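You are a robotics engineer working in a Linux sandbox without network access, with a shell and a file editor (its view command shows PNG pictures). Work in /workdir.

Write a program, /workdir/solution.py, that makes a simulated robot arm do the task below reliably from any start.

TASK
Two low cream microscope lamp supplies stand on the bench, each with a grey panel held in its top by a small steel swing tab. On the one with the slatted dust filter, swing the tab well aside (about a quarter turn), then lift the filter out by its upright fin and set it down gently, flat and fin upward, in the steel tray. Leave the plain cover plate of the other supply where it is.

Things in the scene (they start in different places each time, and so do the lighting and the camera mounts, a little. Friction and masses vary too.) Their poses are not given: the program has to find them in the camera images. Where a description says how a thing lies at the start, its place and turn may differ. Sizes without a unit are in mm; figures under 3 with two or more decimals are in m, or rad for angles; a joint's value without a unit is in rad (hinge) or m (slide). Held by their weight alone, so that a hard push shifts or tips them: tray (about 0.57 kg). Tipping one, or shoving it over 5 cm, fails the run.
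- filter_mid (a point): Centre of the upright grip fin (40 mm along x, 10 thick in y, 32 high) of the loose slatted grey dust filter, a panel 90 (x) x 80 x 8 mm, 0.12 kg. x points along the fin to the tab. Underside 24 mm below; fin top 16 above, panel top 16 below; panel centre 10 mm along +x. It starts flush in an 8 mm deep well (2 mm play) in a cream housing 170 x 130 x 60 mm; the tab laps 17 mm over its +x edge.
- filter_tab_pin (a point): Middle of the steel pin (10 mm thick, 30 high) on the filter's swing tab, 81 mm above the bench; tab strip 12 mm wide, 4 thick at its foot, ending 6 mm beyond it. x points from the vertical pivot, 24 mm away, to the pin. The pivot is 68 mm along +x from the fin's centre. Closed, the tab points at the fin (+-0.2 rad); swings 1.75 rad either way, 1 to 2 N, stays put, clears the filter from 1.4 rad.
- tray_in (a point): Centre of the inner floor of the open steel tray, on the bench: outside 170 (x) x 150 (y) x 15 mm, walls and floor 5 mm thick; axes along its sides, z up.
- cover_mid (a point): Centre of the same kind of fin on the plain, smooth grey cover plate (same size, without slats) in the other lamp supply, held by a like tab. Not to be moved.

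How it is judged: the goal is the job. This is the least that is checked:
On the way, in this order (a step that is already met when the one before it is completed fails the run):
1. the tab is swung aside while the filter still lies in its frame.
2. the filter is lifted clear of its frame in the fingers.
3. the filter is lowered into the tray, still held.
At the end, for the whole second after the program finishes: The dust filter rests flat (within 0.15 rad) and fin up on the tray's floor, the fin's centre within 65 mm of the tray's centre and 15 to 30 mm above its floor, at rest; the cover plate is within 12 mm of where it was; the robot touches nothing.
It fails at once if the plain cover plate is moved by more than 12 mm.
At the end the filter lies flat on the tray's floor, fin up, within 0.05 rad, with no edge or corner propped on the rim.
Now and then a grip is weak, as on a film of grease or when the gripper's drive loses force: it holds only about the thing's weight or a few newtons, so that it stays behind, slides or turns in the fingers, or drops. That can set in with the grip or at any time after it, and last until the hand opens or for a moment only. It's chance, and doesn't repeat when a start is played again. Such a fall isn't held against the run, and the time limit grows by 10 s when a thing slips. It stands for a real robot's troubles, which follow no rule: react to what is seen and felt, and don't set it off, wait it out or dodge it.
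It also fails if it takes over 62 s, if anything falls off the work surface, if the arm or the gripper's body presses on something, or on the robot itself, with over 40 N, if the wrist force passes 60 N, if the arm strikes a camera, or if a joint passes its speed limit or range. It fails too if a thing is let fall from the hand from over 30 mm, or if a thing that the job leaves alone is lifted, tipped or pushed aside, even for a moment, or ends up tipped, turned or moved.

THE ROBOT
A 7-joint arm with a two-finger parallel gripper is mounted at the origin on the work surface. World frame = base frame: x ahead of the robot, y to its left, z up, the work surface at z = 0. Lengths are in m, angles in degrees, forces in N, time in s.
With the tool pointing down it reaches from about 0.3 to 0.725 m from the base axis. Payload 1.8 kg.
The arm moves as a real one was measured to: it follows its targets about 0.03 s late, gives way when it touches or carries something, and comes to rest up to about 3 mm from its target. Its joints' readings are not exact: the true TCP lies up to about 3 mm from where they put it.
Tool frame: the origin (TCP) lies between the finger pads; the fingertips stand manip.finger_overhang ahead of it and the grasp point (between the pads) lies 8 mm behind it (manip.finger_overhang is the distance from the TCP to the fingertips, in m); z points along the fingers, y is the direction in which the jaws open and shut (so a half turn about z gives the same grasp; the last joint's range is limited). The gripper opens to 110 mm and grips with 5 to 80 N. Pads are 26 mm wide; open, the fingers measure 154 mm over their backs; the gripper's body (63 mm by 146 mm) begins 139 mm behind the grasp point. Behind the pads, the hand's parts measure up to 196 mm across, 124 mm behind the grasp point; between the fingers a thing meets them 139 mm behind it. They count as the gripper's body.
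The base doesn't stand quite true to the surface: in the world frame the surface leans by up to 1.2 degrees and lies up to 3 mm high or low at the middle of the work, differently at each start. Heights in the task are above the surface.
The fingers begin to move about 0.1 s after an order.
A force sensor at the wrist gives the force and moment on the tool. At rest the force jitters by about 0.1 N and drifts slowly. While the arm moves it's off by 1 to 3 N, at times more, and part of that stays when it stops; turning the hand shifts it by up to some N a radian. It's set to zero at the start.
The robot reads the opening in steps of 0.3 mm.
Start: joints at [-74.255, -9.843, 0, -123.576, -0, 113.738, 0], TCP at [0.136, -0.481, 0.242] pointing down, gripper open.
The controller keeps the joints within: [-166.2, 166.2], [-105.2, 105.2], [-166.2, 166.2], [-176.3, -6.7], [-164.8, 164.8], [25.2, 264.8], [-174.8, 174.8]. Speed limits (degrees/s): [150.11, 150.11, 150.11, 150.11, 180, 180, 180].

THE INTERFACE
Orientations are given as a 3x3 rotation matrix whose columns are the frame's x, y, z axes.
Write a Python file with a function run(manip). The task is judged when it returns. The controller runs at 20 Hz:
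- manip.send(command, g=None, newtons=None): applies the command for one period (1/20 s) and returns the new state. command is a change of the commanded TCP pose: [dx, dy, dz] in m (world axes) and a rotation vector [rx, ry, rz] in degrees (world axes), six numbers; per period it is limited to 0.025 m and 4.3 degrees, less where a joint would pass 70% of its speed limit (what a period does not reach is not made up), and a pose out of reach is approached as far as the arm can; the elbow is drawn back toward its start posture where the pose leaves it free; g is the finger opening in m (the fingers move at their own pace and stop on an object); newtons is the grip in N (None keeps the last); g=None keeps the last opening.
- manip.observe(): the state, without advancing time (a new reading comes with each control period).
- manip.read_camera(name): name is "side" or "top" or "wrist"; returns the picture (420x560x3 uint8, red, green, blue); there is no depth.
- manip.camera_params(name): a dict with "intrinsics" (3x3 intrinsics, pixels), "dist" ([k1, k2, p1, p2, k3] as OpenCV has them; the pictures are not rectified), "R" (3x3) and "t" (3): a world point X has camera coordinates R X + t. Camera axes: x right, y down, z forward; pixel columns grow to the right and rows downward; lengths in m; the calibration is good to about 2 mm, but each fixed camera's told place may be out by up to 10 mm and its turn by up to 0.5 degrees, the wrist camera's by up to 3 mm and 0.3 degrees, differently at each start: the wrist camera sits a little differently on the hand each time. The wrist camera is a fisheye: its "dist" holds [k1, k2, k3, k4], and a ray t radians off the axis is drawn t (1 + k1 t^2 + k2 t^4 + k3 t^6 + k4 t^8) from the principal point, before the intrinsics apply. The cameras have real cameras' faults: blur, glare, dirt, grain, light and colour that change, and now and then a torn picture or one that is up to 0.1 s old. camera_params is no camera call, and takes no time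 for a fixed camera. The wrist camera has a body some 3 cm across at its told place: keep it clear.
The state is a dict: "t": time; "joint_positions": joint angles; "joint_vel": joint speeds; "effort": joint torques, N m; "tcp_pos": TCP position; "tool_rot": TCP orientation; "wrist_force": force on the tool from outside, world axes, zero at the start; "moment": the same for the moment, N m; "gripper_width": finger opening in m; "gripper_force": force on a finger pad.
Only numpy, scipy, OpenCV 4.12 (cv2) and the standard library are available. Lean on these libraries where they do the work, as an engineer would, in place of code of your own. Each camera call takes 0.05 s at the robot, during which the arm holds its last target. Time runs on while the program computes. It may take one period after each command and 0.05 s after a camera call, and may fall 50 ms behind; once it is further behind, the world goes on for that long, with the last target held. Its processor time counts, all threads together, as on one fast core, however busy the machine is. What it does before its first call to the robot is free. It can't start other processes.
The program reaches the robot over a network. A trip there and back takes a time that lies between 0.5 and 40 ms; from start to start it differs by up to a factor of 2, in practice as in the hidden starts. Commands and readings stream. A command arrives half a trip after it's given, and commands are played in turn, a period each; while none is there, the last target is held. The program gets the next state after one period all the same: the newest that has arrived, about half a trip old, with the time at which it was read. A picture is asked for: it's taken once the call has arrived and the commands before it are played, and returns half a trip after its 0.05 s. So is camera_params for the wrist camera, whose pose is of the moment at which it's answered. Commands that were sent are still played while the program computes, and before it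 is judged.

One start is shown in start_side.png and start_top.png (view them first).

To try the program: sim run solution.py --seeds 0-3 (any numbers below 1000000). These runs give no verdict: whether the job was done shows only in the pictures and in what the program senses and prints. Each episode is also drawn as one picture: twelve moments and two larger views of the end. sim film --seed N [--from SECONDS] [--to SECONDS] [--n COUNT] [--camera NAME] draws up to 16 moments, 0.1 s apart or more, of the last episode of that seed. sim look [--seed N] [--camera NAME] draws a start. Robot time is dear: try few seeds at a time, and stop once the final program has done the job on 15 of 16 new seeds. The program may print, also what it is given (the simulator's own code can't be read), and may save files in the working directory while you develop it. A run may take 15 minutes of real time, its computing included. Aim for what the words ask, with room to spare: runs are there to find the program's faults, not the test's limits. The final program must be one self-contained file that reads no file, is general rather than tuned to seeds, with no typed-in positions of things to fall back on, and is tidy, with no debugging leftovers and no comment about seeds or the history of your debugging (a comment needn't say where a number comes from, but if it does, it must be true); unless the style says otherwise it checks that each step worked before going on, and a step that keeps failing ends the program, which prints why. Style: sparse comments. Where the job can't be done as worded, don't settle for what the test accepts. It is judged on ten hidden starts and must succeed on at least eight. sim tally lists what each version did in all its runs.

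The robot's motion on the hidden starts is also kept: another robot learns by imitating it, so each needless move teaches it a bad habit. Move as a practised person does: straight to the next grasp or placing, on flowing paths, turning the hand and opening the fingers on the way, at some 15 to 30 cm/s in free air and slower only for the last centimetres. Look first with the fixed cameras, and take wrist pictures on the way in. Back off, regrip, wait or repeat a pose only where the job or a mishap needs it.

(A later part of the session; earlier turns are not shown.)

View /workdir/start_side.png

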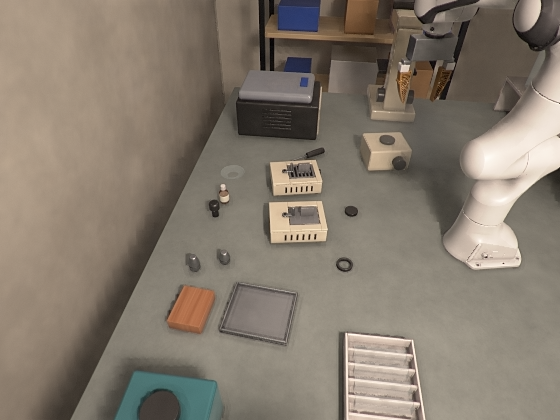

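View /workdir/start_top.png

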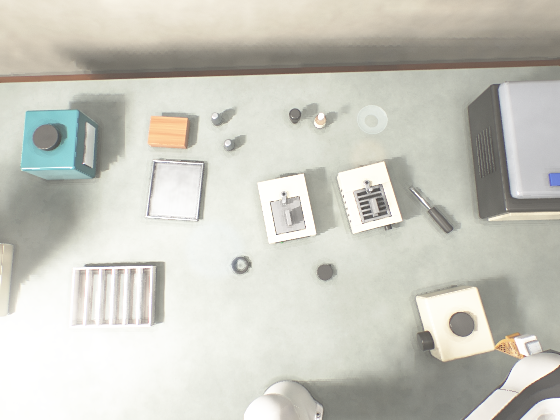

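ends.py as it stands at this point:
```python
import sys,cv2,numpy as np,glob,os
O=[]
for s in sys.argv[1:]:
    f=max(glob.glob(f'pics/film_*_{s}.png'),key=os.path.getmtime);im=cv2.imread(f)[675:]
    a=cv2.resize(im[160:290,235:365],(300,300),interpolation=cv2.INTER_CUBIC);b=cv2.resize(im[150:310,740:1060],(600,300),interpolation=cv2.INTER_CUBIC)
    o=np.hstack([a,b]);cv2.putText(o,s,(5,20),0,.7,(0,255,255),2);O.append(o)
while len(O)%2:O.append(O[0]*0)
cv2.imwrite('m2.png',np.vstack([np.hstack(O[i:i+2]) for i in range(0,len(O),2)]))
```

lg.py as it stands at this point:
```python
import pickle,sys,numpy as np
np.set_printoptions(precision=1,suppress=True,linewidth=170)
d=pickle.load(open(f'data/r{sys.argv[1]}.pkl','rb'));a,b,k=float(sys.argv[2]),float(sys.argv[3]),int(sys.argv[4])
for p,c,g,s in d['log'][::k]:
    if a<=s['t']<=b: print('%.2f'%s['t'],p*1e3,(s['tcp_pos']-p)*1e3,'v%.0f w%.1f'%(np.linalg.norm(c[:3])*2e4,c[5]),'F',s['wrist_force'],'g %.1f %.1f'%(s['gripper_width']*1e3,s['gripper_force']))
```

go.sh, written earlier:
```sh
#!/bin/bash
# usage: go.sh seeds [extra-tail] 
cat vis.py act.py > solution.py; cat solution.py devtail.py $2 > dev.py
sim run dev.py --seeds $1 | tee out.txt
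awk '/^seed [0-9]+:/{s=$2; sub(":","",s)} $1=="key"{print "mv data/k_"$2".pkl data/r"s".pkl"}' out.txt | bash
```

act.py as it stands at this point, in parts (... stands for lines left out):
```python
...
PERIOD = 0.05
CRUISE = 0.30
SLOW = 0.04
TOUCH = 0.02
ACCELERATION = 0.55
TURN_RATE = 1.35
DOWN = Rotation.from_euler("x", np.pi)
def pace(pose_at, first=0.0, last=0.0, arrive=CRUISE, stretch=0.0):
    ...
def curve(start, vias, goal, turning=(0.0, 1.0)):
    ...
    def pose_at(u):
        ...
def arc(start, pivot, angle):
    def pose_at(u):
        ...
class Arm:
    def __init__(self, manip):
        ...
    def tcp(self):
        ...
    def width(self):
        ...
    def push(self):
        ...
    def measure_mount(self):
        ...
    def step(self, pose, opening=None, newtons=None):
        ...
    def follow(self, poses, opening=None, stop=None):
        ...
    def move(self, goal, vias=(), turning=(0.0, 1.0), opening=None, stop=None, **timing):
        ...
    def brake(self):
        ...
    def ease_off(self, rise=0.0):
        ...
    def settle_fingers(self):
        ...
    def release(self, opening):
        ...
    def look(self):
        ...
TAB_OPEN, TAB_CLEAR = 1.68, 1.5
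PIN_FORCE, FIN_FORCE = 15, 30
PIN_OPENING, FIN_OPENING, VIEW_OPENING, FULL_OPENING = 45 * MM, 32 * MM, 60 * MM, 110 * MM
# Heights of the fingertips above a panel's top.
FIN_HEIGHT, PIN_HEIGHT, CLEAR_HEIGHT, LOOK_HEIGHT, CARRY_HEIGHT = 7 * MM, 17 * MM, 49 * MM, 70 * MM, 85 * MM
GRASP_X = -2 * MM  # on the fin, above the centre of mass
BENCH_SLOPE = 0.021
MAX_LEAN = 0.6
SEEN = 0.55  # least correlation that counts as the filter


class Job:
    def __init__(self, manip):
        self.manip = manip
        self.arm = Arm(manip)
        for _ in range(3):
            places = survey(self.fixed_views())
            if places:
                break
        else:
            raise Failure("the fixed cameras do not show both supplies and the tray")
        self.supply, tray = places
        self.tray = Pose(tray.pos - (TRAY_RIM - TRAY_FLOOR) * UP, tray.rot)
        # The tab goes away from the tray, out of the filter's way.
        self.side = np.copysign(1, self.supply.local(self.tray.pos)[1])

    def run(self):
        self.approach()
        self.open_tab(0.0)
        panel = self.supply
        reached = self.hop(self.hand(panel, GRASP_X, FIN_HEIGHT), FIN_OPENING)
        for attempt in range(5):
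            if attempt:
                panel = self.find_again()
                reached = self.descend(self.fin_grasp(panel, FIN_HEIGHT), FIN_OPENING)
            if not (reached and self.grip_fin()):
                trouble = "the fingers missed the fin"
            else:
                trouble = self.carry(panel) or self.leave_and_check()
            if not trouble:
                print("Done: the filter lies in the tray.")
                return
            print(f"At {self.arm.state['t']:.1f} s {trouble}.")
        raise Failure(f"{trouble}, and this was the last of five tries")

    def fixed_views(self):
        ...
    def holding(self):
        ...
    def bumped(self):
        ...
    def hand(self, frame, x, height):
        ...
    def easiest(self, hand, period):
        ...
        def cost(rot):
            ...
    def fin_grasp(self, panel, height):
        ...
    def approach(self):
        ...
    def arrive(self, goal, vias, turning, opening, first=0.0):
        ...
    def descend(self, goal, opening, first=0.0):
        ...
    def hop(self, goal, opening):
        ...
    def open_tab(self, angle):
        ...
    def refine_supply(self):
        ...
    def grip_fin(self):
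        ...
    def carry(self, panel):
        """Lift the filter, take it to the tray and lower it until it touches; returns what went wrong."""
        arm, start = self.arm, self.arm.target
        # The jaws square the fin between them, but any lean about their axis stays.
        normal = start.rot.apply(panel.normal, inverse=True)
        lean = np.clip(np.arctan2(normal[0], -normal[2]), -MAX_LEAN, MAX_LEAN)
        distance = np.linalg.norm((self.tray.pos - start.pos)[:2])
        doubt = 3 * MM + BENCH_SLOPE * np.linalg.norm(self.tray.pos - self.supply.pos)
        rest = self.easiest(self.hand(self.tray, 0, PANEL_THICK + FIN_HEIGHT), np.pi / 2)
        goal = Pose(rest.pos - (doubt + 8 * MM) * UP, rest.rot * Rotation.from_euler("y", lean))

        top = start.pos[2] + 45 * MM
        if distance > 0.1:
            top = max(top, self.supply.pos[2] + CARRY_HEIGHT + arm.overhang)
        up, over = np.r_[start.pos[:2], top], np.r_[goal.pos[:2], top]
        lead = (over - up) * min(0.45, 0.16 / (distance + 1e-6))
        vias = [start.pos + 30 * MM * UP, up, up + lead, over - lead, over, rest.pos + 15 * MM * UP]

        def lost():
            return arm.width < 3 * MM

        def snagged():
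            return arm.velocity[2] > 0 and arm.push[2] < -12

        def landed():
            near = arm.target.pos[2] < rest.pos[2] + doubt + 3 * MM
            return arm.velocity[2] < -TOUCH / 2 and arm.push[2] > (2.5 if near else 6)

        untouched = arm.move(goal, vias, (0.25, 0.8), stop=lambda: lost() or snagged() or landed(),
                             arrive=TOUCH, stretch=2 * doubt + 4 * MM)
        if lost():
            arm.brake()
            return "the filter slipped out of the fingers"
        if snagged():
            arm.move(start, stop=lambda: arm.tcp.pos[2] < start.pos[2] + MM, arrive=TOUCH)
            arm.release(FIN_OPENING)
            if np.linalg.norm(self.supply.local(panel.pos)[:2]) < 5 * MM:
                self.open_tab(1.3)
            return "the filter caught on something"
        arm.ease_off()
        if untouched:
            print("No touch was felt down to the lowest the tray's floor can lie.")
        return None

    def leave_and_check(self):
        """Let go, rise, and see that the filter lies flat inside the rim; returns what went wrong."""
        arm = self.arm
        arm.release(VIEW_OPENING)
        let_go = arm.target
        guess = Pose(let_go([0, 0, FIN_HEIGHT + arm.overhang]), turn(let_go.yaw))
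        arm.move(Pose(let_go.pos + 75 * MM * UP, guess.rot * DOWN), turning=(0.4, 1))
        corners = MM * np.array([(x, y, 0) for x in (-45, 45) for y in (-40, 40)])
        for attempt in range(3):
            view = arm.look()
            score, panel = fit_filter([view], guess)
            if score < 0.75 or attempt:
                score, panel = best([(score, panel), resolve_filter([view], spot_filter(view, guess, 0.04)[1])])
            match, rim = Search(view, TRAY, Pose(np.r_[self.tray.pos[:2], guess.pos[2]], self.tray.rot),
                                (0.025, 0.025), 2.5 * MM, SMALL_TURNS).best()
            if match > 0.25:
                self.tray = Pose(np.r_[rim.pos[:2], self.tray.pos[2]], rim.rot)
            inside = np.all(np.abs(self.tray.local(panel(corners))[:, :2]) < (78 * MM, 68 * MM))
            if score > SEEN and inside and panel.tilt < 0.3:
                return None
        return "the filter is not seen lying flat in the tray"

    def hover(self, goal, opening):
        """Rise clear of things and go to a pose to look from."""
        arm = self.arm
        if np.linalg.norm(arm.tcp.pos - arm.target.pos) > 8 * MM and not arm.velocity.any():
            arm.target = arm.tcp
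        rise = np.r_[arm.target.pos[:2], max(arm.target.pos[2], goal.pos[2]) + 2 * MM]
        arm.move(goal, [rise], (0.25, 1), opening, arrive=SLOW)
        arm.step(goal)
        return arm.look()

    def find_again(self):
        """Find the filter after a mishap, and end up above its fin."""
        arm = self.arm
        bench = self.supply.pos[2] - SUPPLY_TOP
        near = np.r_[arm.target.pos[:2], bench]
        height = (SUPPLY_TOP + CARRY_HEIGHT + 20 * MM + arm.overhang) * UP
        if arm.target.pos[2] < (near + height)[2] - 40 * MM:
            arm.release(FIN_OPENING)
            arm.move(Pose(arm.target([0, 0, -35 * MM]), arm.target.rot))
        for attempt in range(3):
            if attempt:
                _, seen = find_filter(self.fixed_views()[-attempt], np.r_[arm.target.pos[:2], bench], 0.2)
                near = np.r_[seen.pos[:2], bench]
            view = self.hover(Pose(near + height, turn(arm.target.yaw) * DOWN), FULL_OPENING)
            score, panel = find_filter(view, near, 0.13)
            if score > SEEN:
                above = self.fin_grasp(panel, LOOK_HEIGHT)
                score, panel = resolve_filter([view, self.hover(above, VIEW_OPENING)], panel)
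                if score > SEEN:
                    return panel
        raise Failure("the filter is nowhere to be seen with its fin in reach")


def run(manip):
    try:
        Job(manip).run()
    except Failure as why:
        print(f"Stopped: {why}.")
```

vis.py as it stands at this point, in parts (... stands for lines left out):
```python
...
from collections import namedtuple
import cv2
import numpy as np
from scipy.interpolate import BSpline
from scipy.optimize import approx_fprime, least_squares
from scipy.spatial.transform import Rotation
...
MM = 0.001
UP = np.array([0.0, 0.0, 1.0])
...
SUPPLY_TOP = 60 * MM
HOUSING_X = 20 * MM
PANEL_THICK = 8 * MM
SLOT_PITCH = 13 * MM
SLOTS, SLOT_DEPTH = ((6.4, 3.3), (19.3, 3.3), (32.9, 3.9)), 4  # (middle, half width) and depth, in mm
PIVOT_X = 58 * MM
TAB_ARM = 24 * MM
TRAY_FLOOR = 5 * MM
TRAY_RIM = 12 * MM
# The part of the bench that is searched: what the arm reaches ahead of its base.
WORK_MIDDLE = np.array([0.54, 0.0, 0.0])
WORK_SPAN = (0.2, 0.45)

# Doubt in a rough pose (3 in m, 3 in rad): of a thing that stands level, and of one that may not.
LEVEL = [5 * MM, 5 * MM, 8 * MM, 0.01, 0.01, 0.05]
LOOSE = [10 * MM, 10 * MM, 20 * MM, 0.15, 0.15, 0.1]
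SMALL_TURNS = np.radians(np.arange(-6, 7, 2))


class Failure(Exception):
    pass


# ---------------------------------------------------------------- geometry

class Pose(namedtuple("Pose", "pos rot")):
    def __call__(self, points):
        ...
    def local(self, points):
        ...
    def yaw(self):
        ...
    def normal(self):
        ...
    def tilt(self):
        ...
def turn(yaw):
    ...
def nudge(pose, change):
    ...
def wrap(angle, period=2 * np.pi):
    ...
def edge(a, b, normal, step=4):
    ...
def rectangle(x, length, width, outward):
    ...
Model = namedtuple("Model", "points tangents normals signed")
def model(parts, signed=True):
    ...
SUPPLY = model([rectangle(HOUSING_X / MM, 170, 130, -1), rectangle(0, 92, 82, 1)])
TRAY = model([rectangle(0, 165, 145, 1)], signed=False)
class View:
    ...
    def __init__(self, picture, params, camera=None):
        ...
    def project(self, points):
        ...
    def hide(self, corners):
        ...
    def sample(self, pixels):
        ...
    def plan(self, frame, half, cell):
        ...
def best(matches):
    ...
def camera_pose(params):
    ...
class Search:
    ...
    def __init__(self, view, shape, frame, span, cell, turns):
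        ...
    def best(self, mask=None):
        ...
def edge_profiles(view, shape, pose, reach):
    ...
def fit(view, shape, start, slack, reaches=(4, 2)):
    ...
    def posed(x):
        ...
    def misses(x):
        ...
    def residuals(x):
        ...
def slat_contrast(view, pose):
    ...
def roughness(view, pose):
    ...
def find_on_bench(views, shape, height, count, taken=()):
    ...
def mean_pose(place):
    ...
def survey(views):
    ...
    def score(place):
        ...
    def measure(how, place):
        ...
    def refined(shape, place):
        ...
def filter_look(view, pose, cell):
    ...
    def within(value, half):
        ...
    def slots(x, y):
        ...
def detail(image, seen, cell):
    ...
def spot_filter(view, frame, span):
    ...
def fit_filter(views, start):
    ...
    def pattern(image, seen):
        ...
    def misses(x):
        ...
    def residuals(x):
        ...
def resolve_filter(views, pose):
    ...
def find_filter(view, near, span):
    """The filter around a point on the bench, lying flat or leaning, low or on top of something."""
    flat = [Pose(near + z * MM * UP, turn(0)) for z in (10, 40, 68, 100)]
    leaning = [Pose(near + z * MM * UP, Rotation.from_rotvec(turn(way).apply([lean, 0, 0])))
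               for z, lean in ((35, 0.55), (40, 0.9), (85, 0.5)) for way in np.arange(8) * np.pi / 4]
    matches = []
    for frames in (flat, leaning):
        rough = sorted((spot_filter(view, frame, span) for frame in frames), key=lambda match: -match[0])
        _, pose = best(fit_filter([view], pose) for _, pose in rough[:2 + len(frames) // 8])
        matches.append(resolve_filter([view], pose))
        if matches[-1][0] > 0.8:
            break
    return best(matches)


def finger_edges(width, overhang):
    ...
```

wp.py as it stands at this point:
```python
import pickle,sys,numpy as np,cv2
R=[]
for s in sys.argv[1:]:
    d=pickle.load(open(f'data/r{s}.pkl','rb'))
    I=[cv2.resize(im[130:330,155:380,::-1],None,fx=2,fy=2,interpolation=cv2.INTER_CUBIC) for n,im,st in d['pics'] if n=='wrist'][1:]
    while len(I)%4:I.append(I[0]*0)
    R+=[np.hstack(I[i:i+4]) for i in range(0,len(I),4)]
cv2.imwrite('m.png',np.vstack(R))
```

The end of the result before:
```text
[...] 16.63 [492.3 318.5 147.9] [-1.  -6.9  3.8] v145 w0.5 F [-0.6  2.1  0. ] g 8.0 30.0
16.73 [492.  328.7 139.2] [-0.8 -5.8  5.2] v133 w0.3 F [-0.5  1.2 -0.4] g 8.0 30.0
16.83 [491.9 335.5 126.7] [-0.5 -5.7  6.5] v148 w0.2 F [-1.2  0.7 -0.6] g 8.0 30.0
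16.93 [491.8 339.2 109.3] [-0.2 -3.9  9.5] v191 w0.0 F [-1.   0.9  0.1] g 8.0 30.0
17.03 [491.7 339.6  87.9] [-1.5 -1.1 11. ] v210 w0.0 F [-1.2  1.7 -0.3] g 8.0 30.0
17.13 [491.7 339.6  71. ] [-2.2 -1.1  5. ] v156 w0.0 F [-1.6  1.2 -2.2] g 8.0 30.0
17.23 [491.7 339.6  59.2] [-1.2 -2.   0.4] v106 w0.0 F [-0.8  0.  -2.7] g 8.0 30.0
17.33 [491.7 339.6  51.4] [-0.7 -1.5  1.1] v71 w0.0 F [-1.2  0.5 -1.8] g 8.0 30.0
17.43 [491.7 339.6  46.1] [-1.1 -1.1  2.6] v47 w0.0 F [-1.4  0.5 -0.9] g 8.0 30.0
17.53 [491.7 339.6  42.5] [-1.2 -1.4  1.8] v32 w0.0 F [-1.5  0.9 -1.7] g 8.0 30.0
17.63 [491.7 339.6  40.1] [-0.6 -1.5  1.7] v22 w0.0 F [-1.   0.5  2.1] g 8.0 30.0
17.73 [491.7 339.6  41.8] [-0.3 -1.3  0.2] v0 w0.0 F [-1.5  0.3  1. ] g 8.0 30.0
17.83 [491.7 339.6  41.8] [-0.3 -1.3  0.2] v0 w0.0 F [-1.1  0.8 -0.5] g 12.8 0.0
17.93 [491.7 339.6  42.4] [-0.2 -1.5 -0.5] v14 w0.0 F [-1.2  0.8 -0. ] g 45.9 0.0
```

```bash
cd /workdir; python3 - <<'E'
s=open('act.py').read()
s=s.replace("min(0.45, 0.16 /","min(1 / 3, 0.16 /")
a=s.index('    def find_again');b=s.index('def run(manip)')
s=s[:a]+'''    def find_again(self, last_seen):
        """Find the filter after a mishap, looking back along its way if need be; ends above its fin."""
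        arm = self.arm
        bench = self.supply.pos[2] - SUPPLY_TOP
        height = SUPPLY_TOP + CARRY_HEIGHT + 20 * MM + arm.overhang
        here = arm.target.pos
        if here[2] < bench + height - 40 * MM and arm.width < VIEW_OPENING - 5 * MM:
            arm.release(FIN_OPENING)
        for spot, twist in ((here, 0), (here, np.pi / 2), ((here + last_seen) / 2, 0), (last_seen, 0)):
            near = np.r_[spot[:2], bench]
            view = self.hover(self.easiest(Pose(near + height * UP, turn(arm.target.yaw + twist) * DOWN), np.pi),
                              FULL_OPENING)
            score, panel = find_filter(view, near, 0.15)
            if score > SEEN:
                closer = self.hover(self.fin_grasp(panel, LOOK_HEIGHT), VIEW_OPENING)
                score, panel = resolve_filter([view, closer], panel)
                if score < SURE:  # it may still have been moving in the first picture
                    score, panel = resolve_filter([closer], spot_filter(closer, panel, 0.04)[1])
                if score > SEEN:
                    return panel
        raise Failure("the filter is nowhere to be seen with its fin in reach")


'''+s[b:]
a=s.index('    def hover');b=s.index('    def find_again')
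s=s[:a]+'''    def hover(self, goal, opening):
        """Rise clear of things, go to a pose and look from there; the fingers spread only once clear."""
        arm = self.arm
        clear = self.supply.pos[2] + CLEAR_HEIGHT + arm.overhang
        vias = [arm.target([0, 0, -40 * MM])] if arm.target.pos[2] < clear else []
        for pose in pace(curve(arm.target, vias, goal, (0.35 if vias else 0, 1)), arrive=SLOW) + [goal]:
            arm.step(pose, opening if pose.pos[2] > clear or opening < arm.width else None)
        view = arm.look()
        if np.linalg.norm(arm.tcp.pos - goal.pos) > 8 * MM:  # the controller dropped part of the move
            arm.target = arm.tcp
        return view

'''+s[b:]
s=s.replace("self.find_again()","self.find_again(panel.pos)").replace("SEEN = 0.55  # least correlation that counts as the filter\n","").replace("score < 0.75 or","score < SURE or")
open('act.py','w').write(s)
s=open('vis.py').read()
s=s.replace("SMALL_TURNS = np.radians(np.arange(-6, 7, 2))\n","SMALL_TURNS = np.radians(np.arange(-6, 7, 2))\nSEEN, SURE = 0.62, 0.85  # correlation with the filter's look\n").replace("matches[-1][0] > 0.8:","matches[-1][0] > SURE:")
open('vis.py','w').write(s)
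E
cat > fault.py <<'E'
WHEN={'0.008952':(FIN_FORCE,28),'0.029572':(FIN_FORCE,18),'0.021654':(FIN_FORCE,26),'0.003771':(FIN_FORCE,20),'0.045906':(FIN_FORCE,30),'0.001644':(PIN_FORCE,16)}
def FAULT(s,g,n):
    f,when=WHEN['%.6f'%abs(s.m.camera_params('top')['t'][0])]
    if not hasattr(s,'k'):
        if n!=f: return g,n
        s.k=-5
    s.k+=1
    if when<=s.k<when+4: return (.014 if f==FIN_FORCE else .025),n
    if s.k==when+4: return s.g,n
    return g,n
E
./go.sh 0-5 fault.py;  python3 ends.py 0 1 2 3 4 5
cat > wp2.py <<'E'
import pickle,sys,numpy as np,cv2
I=[[im for n,im,st in pickle.load(open(f'data/r{s}.pkl','rb'))['pics'] if n=='wrist'][4][...,::-1] for s in sys.argv[1:]]
I=[cv2.resize(i[110:340,130:420],None,fx=2,fy=2,interpolation=cv2.INTER_CUBIC) for i in I]
while len(I)%3:I.append(I[0]*0)
cv2.imwrite('m.png',np.vstack([np.hstack(I[i:i+3]) for i in range(0,len(I),3)]))
E
python3 wp2.py 0 1 2 3 4 5
```

View /workdir/m.png

```text
seed 0: ran (25.09 s, 4.55 s of it while the program computed)
  peaks (forces smoothed over 0.04 s; joint_speed as a share of its limit): {'wrist_N': 2.94, 'joint_speed': 0.44}
  printed:
    key 0.008952
    At 11.0 s the filter slipped out of the fingers.
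    resolve_filter 0.48 [541.23  62.33 121.14] tilt 5 yaw 97 [-0.09  0.01  1.  ]
    resolve_filter 0.67 [496.24  -2.98 123.67] tilt 55 yaw -135 [-0.62  0.52  0.58]
    find_filter 0.67 [496.24  -2.98 123.67] tilt 55 yaw -135 [-0.62  0.52  0.58]
    resolve_filter 0.38 [496.24  -2.98 123.68] tilt 55 yaw -135 [-0.62  0.52  0.58]
    resolve_filter 0.58 [465.46  15.4   74.83] tilt 53 yaw 26 [-0.62  0.49  0.61]
    resolve_filter 0.53 [483.81  18.03 109.11] tilt 27 yaw 4 [-0.44 -0.11  0.89]
    resolve_filter 0.57 [480.3   15.69  99.35] tilt 55 yaw 37 [-0.54  0.61  0.57]
    find_filter 0.57 [480.3   15.69  99.35] tilt 55 yaw 37 [-0.54  0.61  0.57]
    resolve_filter 0.51 [464.76   7.9   47.99] tilt 1 yaw 7 [-0.02  0.01  1.  ]
    resolve_filter 0.60 [ 542.1  -102.     66.21] tilt 47 yaw 88 [-0.73 -0.08  0.68]
    find_filter 0.60 [ 542.1  -102.     66.21] tilt 47 yaw 88 [-0.73 -0.08  0.68]
    resolve_filter 0.59 [ 457.23 -213.34   56.26] tilt 3 yaw -13 [-0.05  0.01  1.  ]
    resolve_filter 0.73 [ 438.53 -222.04   45.99] tilt 34 yaw -0 [0.01 0.56 0.83]
    find_filter 0.73 [ 438.53 -222.04   45.99] tilt 34 yaw -0 [0.01 0.56 0.83]
    resolve_filter 0.46 [ 445.04 -214.12   58.11] tilt 22 yaw -4 [-0.07  0.37  0.93]
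    resolve_filter 0.44 [ 507.4  -210.43   65.86] tilt 18 yaw -103 [-0.06  0.3   0.95]
    Stopped: the filter is nowhere to be seen with its fin in reach.
seed 1: ran (28.9 s, 2.11 s of it while the program computed)
  peaks (forces smoothed over 0.04 s; joint_speed as a share of its limit): {'wrist_N': 12.87, 'joint_speed': 0.44}
  printed:
    key 0.029572
    At 11.1 s the filter slipped out of the fingers.
    resolve_filter 0.61 [528.49  86.27  89.38] tilt 7 yaw -160 [-0.11  0.04  0.99]
    resolve_filter 0.93 [515.88  48.79  35.08] tilt 45 yaw 15 [ 0.43 -0.57  0.7 ]
    find_filter 0.93 [515.88  48.79  35.08] tilt 45 yaw 15 [ 0.43 -0.57  0.7 ]
    resolve_filter 0.56 [531.49  37.75  64.62] tilt 26 yaw 11 [ 0.25 -0.37  0.9 ]
    resolve_filter 0.80 [531.74  45.62  70.66] tilt 23 yaw 11 [ 0.19 -0.34  0.92]
    At 16.7 s the filter caught on something.
    resolve_filter 0.97 [530.57  45.95  71.44] tilt 1 yaw 14 [-0.    0.01  1.  ]
    find_filter 0.97 [530.57  45.95  71.44] tilt 1 yaw 14 [-0.    0.01  1.  ]
    resolve_filter 0.97 [530.87  45.99  72.43] tilt 1 yaw 14 [-0.02  0.01  1.  ]
    At 20.9 s the filter slipped out of the fingers.
    resolve_filter 0.97 [530.52  45.88  71.11] tilt 1 yaw 15 [-0.    0.01  1.  ]
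    find_filter 0.97 [530.52  45.88  71.11] tilt 1 yaw 15 [-0.    0.01  1.  ]
    resolve_filter 0.96 [531.11  45.72  72.34] tilt 1 yaw 15 [-0.01  0.01  1.  ]
    Done: the filter lies in the tray.
seed 2: ran (24.39 s, 4.33 s of it while the program computed)
  peaks (forces smoothed over 0.04 s; joint_speed as a share of its limit): {'wrist_N': 3.02, 'joint_speed': 0.6}
  printed:
    key 0.021654
    At 11.8 s the filter slipped out of the fingers.
    resolve_filter 0.50 [ 478.66 -187.54   83.56] tilt 2 yaw 81 [0.01 0.04 1.  ]
    resolve_filter 0.55 [ 488.3  -189.09   83.42] tilt 36 yaw 90 [-0.59  0.06  0.81]
    find_filter 0.55 [ 488.3  -189.09   83.42] tilt 36 yaw 90 [-0.59  0.06  0.81]
    resolve_filter 0.61 [ 416.23 -189.57   27.1 ] tilt 5 yaw 82 [-0.04  0.08  1.  ]
    resolve_filter 0.66 [ 458.84 -194.43   33.96] tilt 32 yaw 71 [ 0.52 -0.    0.85]
    find_filter 0.66 [ 458.84 -194.43   33.96] tilt 32 yaw 71 [ 0.52 -0.    0.85]
    resolve_filter 0.29 [ 459.15 -188.88   48.61] tilt 42 yaw -111 [0.66 0.02 0.75]
    resolve_filter 0.52 [ 502.74 -153.16   39.11] tilt 32 yaw -110 [ 0.5  -0.17  0.85]
    resolve_filter 0.58 [504.9  -18.45 108.23] tilt 4 yaw 77 [0.02 0.07 1.  ]
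    resolve_filter 0.55 [488.54   8.16  57.62] tilt 29 yaw 175 [ 0.33 -0.35  0.87]
    find_filter 0.58 [504.9  -18.45 108.23] tilt 4 yaw 77 [0.02 0.07 1.  ]
    resolve_filter 0.49 [462.52 233.79  68.06] tilt 15 yaw 170 [-0.23  0.11  0.97]
    resolve_filter 0.57 [466.79 233.04  84.02] tilt 58 yaw -166 [ 0.62 -0.58  0.53]
    find_filter 0.57 [466.79 233.04  84.02] tilt 58 yaw -166 [ 0.62 -0.58  0.53]
    Stopped: the filter is nowhere to be seen with its fin in reach.
seed 3: ran (20.3 s, 0.9 s of it while the program computed)
  peaks (forces smoothed over 0.04 s; joint_speed as a share of its limit): {'wrist_N': 3.09, 'joint_speed': 0.44}
  printed:
    key 0.003771
    At 11.0 s the filter slipped out of the fingers.
    resolve_filter 0.97 [491.44 120.12   8.86] tilt 1 yaw 36 [-0.02 -0.01  1.  ]
    find_filter 0.97 [491.44 120.12   8.86] tilt 1 yaw 36 [-0.02 -0.01  1.  ]
    resolve_filter 0.96 [490.49 118.88   4.4 ] tilt 3 yaw 36 [0.01 0.04 1.  ]
    Done: the filter lies in the tray.
seed 4: ran (26.3 s, 2.58 s of it while the program computed)
  peaks (forces smoothed over 0.04 s; joint_speed as a share of its limit): {'wrist_N': 3.15, 'joint_speed': 0.53}
  printed:
    key 0.045906
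    At 12.1 s the filter slipped out of the fingers.
    resolve_filter 0.52 [ 552.29 -278.69   50.82] tilt 1 yaw 90 [-0.01  0.02  1.  ]
    resolve_filter 0.56 [ 526.15 -274.62   60.53] tilt 45 yaw 73 [ 0.69 -0.16  0.71]
    find_filter 0.56 [ 526.15 -274.62   60.53] tilt 45 yaw 73 [ 0.69 -0.16  0.71]
    resolve_filter 0.63 [518.54 -24.95 104.9 ] tilt 8 yaw -16 [0.12 0.08 0.99]
    resolve_filter 0.54 [ 582.41 -104.51  105.39] tilt 53 yaw -69 [-0.56 -0.56  0.61]
    find_filter 0.63 [518.54 -24.95 104.9 ] tilt 8 yaw -16 [0.12 0.08 0.99]
    resolve_filter 0.73 [519.14 -24.94  98.06] tilt 24 yaw -11 [ 0.04 -0.4   0.92]
    resolve_filter 0.87 [519.01 -22.61  95.19] tilt 32 yaw -13 [-0.09 -0.52  0.85]
    Done: the filter lies in the tray.
seed 5: ran (16.26 s, 0.33 s of it while the program computed)
  peaks (forces smoothed over 0.04 s; joint_speed as a share of its limit): {'wrist_N': 3.37, 'joint_speed': 0.44}
  printed:
    key 0.001644
    At 5.3 s the tab is not surely aside.
    Done: the filter lies in the tray.
seed 0 drawn, picture: /workdir/pics/film_40_0.png
seed 1 drawn, picture: /workdir/pics/film_40_1.png
seed 2 drawn, picture: /workdir/pics/film_40_2.png
seed 3 drawn, picture: /workdir/pics/film_40_3.png
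seed 4 drawn, picture: /workdir/pics/film_40_4.png
seed 5 drawn, picture: /workdir/pics/film_40_5.png
6 run
```

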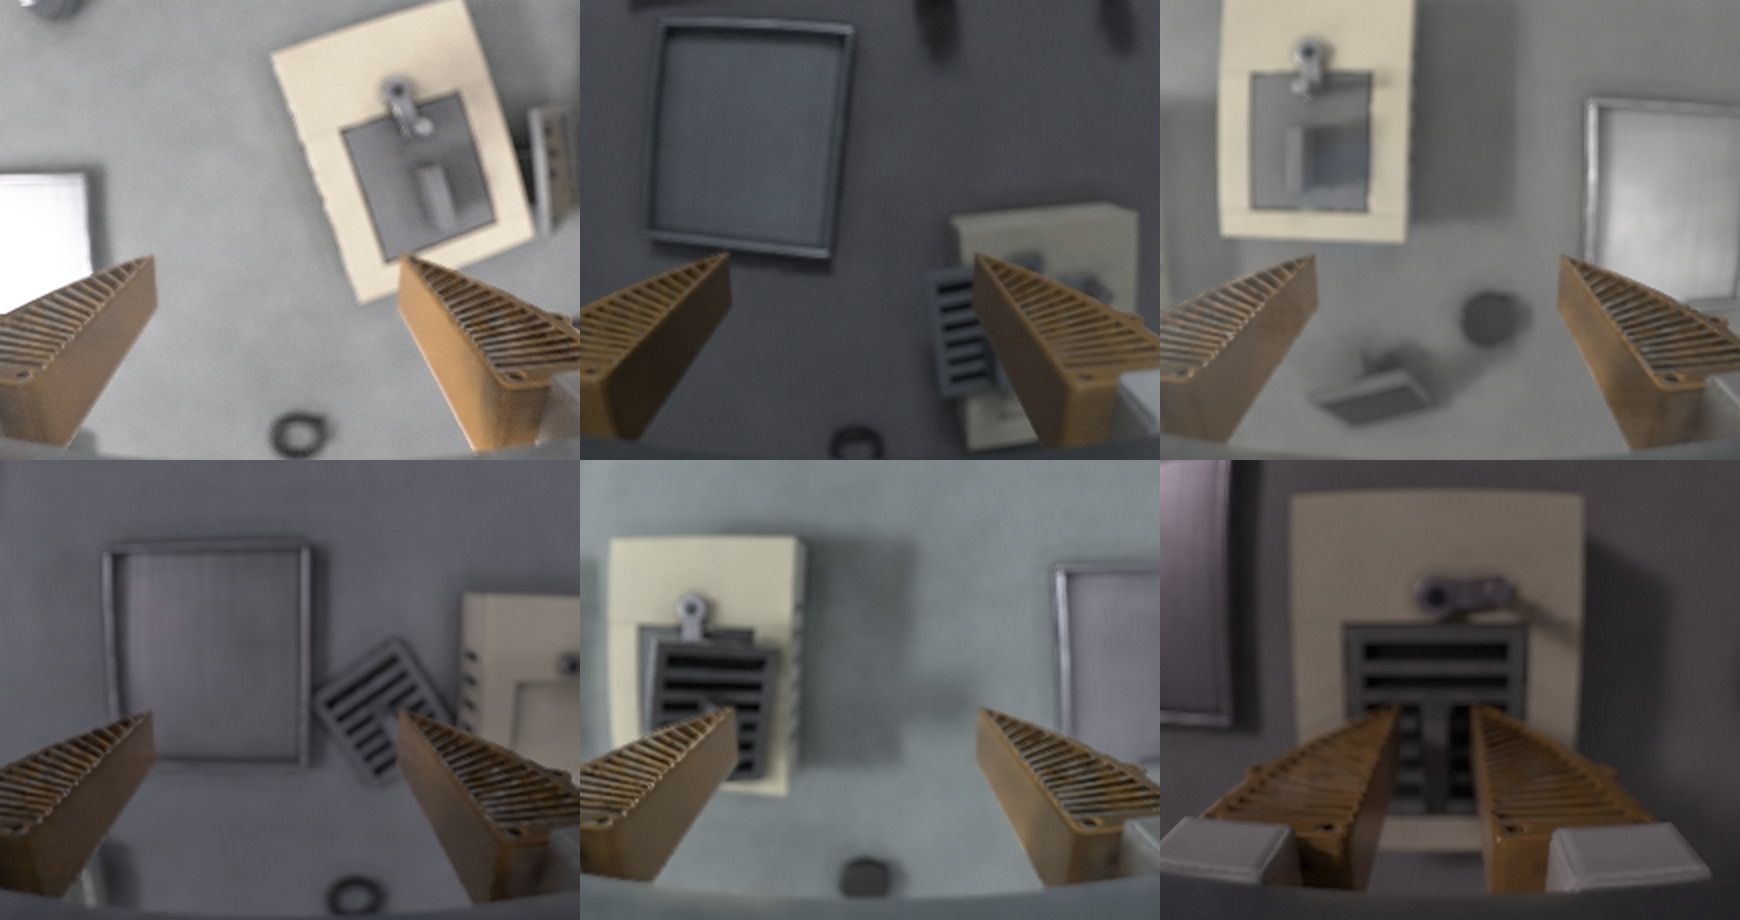

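```bash
cd /workdir; python3 lg.py 1 15.6 16.6 2; python3 lg.py 1 20.1 20.9 2; python3 - <<'E'
s=open('act.py').read()
a=s.index('    def find_again');b=s.index('def run(manip)')
s=s[:a]+'''    def find_again(self, picked_at):
        """Find the filter after a mishap, starting where it was last felt; ends above its fin."""
        arm = self.arm
        bench = self.supply.pos[2] - SUPPLY_TOP
        height = SUPPLY_TOP + CARRY_HEIGHT + 10 * MM
        if arm.target.pos[2] < bench + height - 20 * MM and arm.width < FIN_OPENING - 5 * MM:
            arm.release(FIN_OPENING)
        for spot, twist in ((self.last_felt, 0), (self.last_felt, np.pi / 2), (picked_at, 0)):
            near = np.r_[spot[:2], bench]
            yaw = self.easiest(Pose(near, turn(arm.target.yaw + twist) * DOWN), np.pi).yaw
            # Standing back a little keeps the fingers out of the way in the picture.
            view = self.hover(self.hand(Pose(near, turn(yaw)), -30 * MM, height), FULL_OPENING)
            score, panel = find_filter(view, near, 0.15)
            for _ in range(2):
                if score < HINTED:
                    break
                above = self.fin_grasp(panel, LOOK_HEIGHT)
                closer = self.hover(above, VIEW_OPENING)
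                score, panel = resolve_filter([view, closer], panel)
                if score < SURE:
                    score, panel = find_filter(closer, np.r_[panel.pos[:2], bench], 0.06)
                if score > SEEN and np.linalg.norm(self.fin_grasp(panel, LOOK_HEIGHT).pos - above.pos) < 20 * MM:
                    return panel
                view = closer
        raise Failure("the filter is nowhere to be seen with its fin in reach")


'''+s[b:]
s=s.replace('''        def lost():
            return arm.width < 3 * MM
''','''        def lost():
            if self.holding() and arm.state["gripper_force"] > 1:
                self.last_felt = arm.tcp.pos + FALL_TIME * arm.velocity
            return arm.width < 3 * MM
''')
s=s.replace("arm.velocity[2] > 0 and arm.push[2] < -12","arm.velocity[2] > 0 and arm.forces[-1][2] < -12")
s=s.replace("MAX_LEAN = 0.6\n","MAX_LEAN = 0.6\nFALL_TIME = 0.12\n")
s=s.replace('''            if not (reached and self.grip_fin()):''','''            self.last_felt = panel.pos
            if not (reached and self.grip_fin()):''')
s=s.replace('''self.supply.local(self.tray.pos)[1])
''','''self.supply.local(self.tray.pos)[1])
        self.last_felt = self.supply.pos
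''')
open('act.py','w').write(s)
s=open('vis.py').read()
s=s.replace("SEEN, SURE = 0.62, 0.85","HINTED, SEEN, SURE = 0.62, 0.7, 0.85")
open('vis.py','w').write(s)
E
cat > fault.py <<'E'
WHEN={'0.029572':(FIN_FORCE,18),'0.023546':(FIN_FORCE,30),'0.030350':(FIN_FORCE,39),'0.011547':(0,0)}
def FAULT(s,g,n):
    global TAB_OPEN,TAB_CLEAR
    f,when=WHEN['%.6f'%abs(s.m.camera_params('top')['t'][0])]
    if not f:
        if not s.log: TAB_OPEN,TAB_CLEAR=.8,.5
        if n==FIN_FORCE: TAB_OPEN,TAB_CLEAR=1.68,1.5
    if not hasattr(s,'k'):
        if n!=f: return g,n
        s.k=-5
    s.k+=1
    if when<=s.k<when+4: return (.014 if f==FIN_FORCE else .025),n
    if s.k==when+4: return s.g,n
    return g,n
E
./go.sh 1,9,10,11 fault.py;  python3 ends.py 1 9 10 11; python3 wp2.py 1 9 10
```

View /workdir/m.png

View /workdir/m2.png

```text
15.64 [533.2  39.1  87.5] [-0.6  2.7  7.5] v0 w0.0 F [-1.1  6.  11.4] g 10.3 28.6
15.74 [533.2  39.1  87.5] [-0.7  2.2  7.3] v0 w0.0 F [-0.7  5.3 12.1] g 8.0 30.0
15.84 [533.2  39.1  88.4] [-0.7  2.3  6.4] v18 w0.0 F [-0.7  5.  12.1] g 8.0 30.0
15.94 [533.2  39.1  93.5] [-0.5  2.3  1.6] v67 w0.0 F [-0.8  3.8  8. ] g 7.7 29.9
16.04 [533.2  39.1 104.2] [ 0.1  1.  -6.8] v121 w0.0 F [ 0.6  2.7 -2.6] g 7.7 29.8
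16.14 [533.2  39.1 101.9] [ 0.9 -0.7  1. ] v34 w0.0 F [ 1.   2.  -0.2] g 7.7 29.8
16.24 [533.2  39.1  96.3] [-0.  -0.7  6.8] v56 w0.0 F [1.2 3.2 0.5] g 7.7 29.8
16.34 [533.2  39.1  92.1] [-2.1 -0.1  3.8] v39 w0.0 F [-1.1  5.7  7.7] g 7.7 30.0
16.44 [533.2  39.1  89.2] [-1.8  1.6  5.7] v27 w0.0 F [-1.5  3.   8.7] g 7.7 30.1
16.54 [533.2  39.1  87.5] [-1.8  1.3  7.4] v11 w0.0 F [-1.2  3.9 10.4] g 7.7 30.1
20.23 [528.6  45.7  90.4] [-0.7 -0.6 -0.1] v0 w0.0 F [-0.6  4.4 -0. ] g 7.7 31.4
20.33 [528.6  45.7  90.4] [-0.8 -0.4 -0.1] v0 w0.0 F [0.  4.  0.2] g 7.7 30.0
20.43 [528.6  45.7  93.1] [-0.7 -0.4 -2.7] v37 w0.0 F [ 0.3  3.9 -1.6] g 8.7 13.1
20.53 [528.6  45.7 101.3] [ 0.1 -0.4 -8.2] v95 w0.0 F [ 0.4  4.6 -1.9] g 9.3 8.0
20.63 [528.6  45.7 114.9] [  0.8  -0.5 -11.5] v149 w0.0 F [ 0.2  3.7 -2.3] g 8.3 7.9
20.73 [528.6  45.7 130.5] [ 1.3 -1.5 -9.4] v146 w0.0 F [ 0.8  3.2 -0.3] g 1.9 0.0
20.83 [528.6  45.7 137.8] [ 0.9 -2.3  0.7] v49 w0.0 F [0.6 2.6 2.7] g 0.3 0.0
seed 1: ran (20.01 s, 0.78 s of it while the program computed)
  peaks (forces smoothed over 0.04 s; joint_speed as a share of its limit): {'wrist_N': 3.93, 'joint_speed': 0.44}
  printed:
    key 0.029572
    At 11.0 s the filter slipped out of the fingers.
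    resolve_filter 0.96 [531.92  46.45  70.36] tilt 1 yaw 18 [-0.01  0.01  1.  ]
    find_filter 0.96 [531.92  46.45  70.36] tilt 1 yaw 18 [-0.01  0.01  1.  ]
    resolve_filter 0.96 [532.07  46.31  70.72] tilt 0 yaw 18 [-0.    0.01  1.  ]
    Done: the filter lies in the tray.
seed 9: ran (21.0 s, 0.73 s of it while the program computed)
  peaks (forces smoothed over 0.04 s; joint_speed as a share of its limit): {'wrist_N': 3.44, 'joint_speed': 0.43}
  printed:
    key 0.023546
    At 11.2 s the filter slipped out of the fingers.
    resolve_filter 0.96 [574.82 -41.31  70.62] tilt 3 yaw 18 [0.02 0.04 1.  ]
    find_filter 0.96 [574.82 -41.31  70.62] tilt 3 yaw 18 [0.02 0.04 1.  ]
    resolve_filter 0.96 [574.87 -41.38  70.5 ] tilt 3 yaw 18 [0.03 0.04 1.  ]
    Done: the filter lies in the tray.
seed 10: ran (19.6 s, 0.78 s of it while the program computed)
  peaks (forces smoothed over 0.04 s; joint_speed as a share of its limit): {'wrist_N': 3.25, 'joint_speed': 0.44}
  printed:
    key 0.030350
    At 11.4 s the filter slipped out of the fingers.
    resolve_filter 0.93 [637.79 150.44  24.28] tilt 7 yaw -3 [0.09 0.07 0.99]
    find_filter 0.93 [637.79 150.44  24.28] tilt 7 yaw -3 [0.09 0.07 0.99]
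    resolve_filter 0.94 [637.55 150.58  21.35] tilt 7 yaw -3 [0.07 0.1  0.99]
    Done: the filter lies in the tray.
seed 11: stopped at 21.57 s: the arm or the gripper's body pressed on something with over 40 N (21.57 s, 1.82 s of it while the program computed)
  peaks (forces smoothed over 0.04 s; joint_speed as a share of its limit): {'wrist_N': 57.05, 'joint_speed': 0.77}
  printed:
    key 0.011547
    At 12.9 s the filter caught on something.
    resolve_filter 0.70 [478.77 249.76  57.18] tilt 3 yaw -14 [-0.03 -0.06  1.  ]
    resolve_filter 0.74 [504.64 285.12  40.38] tilt 42 yaw -18 [0.1  0.66 0.74]
    find_filter 0.74 [504.64 285.12  40.38] tilt 42 yaw -18 [0.1  0.66 0.74]
    resolve_filter 0.00 [492.37 289.    38.58] tilt 42 yaw -18 [0.1  0.66 0.74]
    resolve_filter 0.46 [506.21 285.72  31.43] tilt 4 yaw 163 [-0.04  0.06  1.  ]
    resolve_filter 0.51 [513.67 302.34  31.89] tilt 31 yaw 160 [-0.33  0.39  0.86]
    find_filter 0.51 [513.67 302.34  31.89] tilt 31 yaw 160 [-0.33  0.39  0.86]
seed 1 drawn, picture: /workdir/pics/film_44_1.png
seed 9 drawn, picture: /workdir/pics/film_44_9.png
seed 10 drawn, picture: /workdir/pics/film_44_10.png
seed 11 drawn, picture: /workdir/pics/film_44_11.png
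4 run
mv: cannot stat 'data/k_0.011547.pkl': No such file or directory
```

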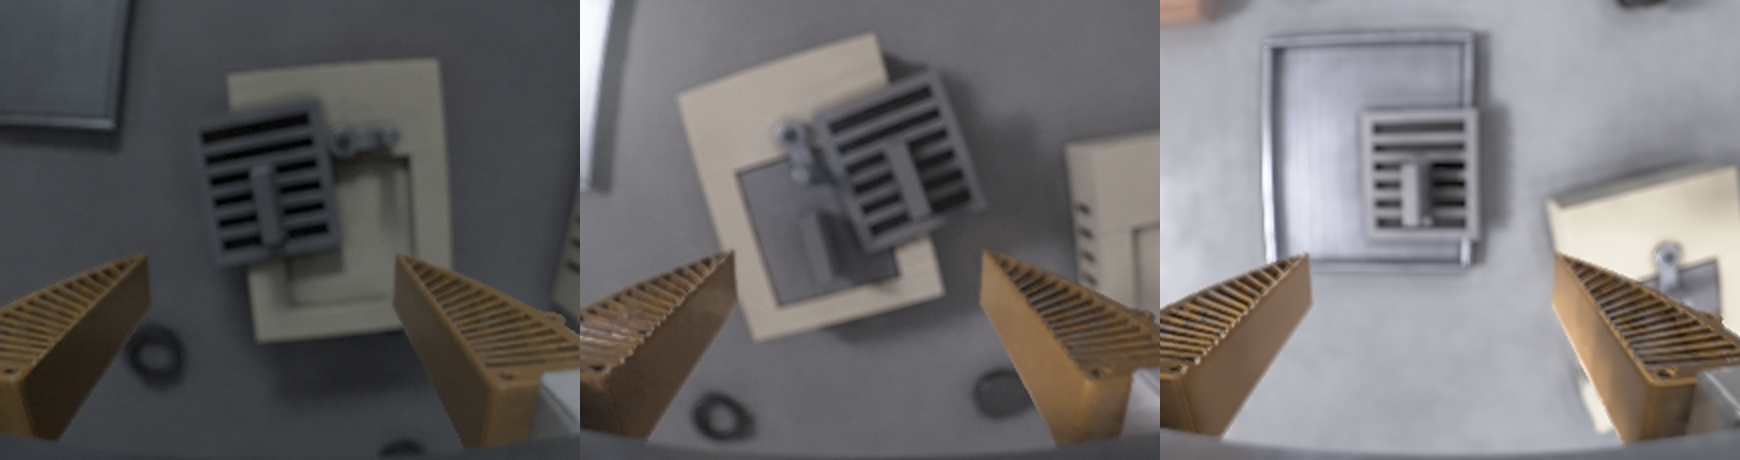

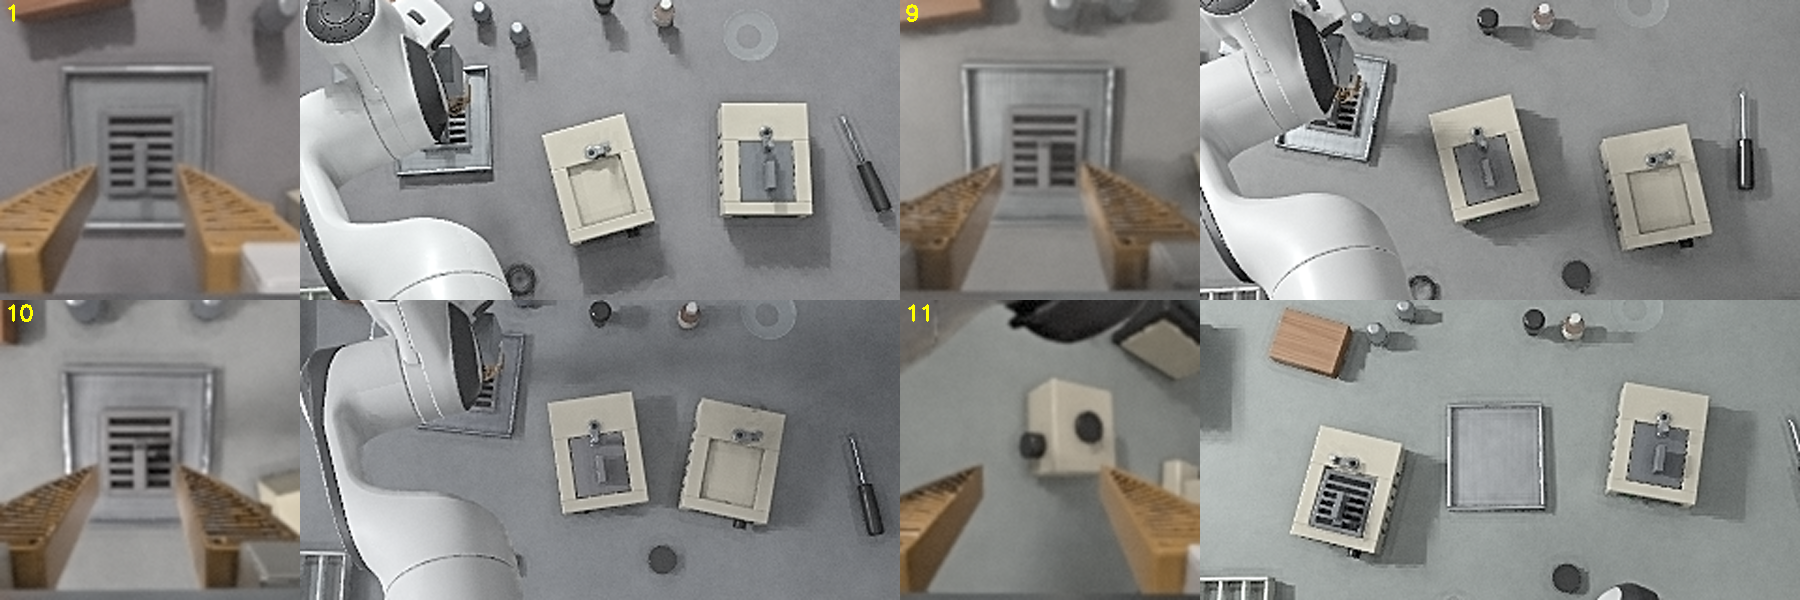

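```bash
cd /workdir; f=$(sim film --seed 11 --from 15.5 --to 21.6 --n 16 --camera side | awk '{print $NF}' | tail -1); cp $f m.png;  f=$(sim film --seed 11 --from 8 --to 18 --n 12 --camera wrist | awk '{print $NF}'| tail -1); cp $f m2.png
```

View /workdir/m.png

View /workdir/m2.png

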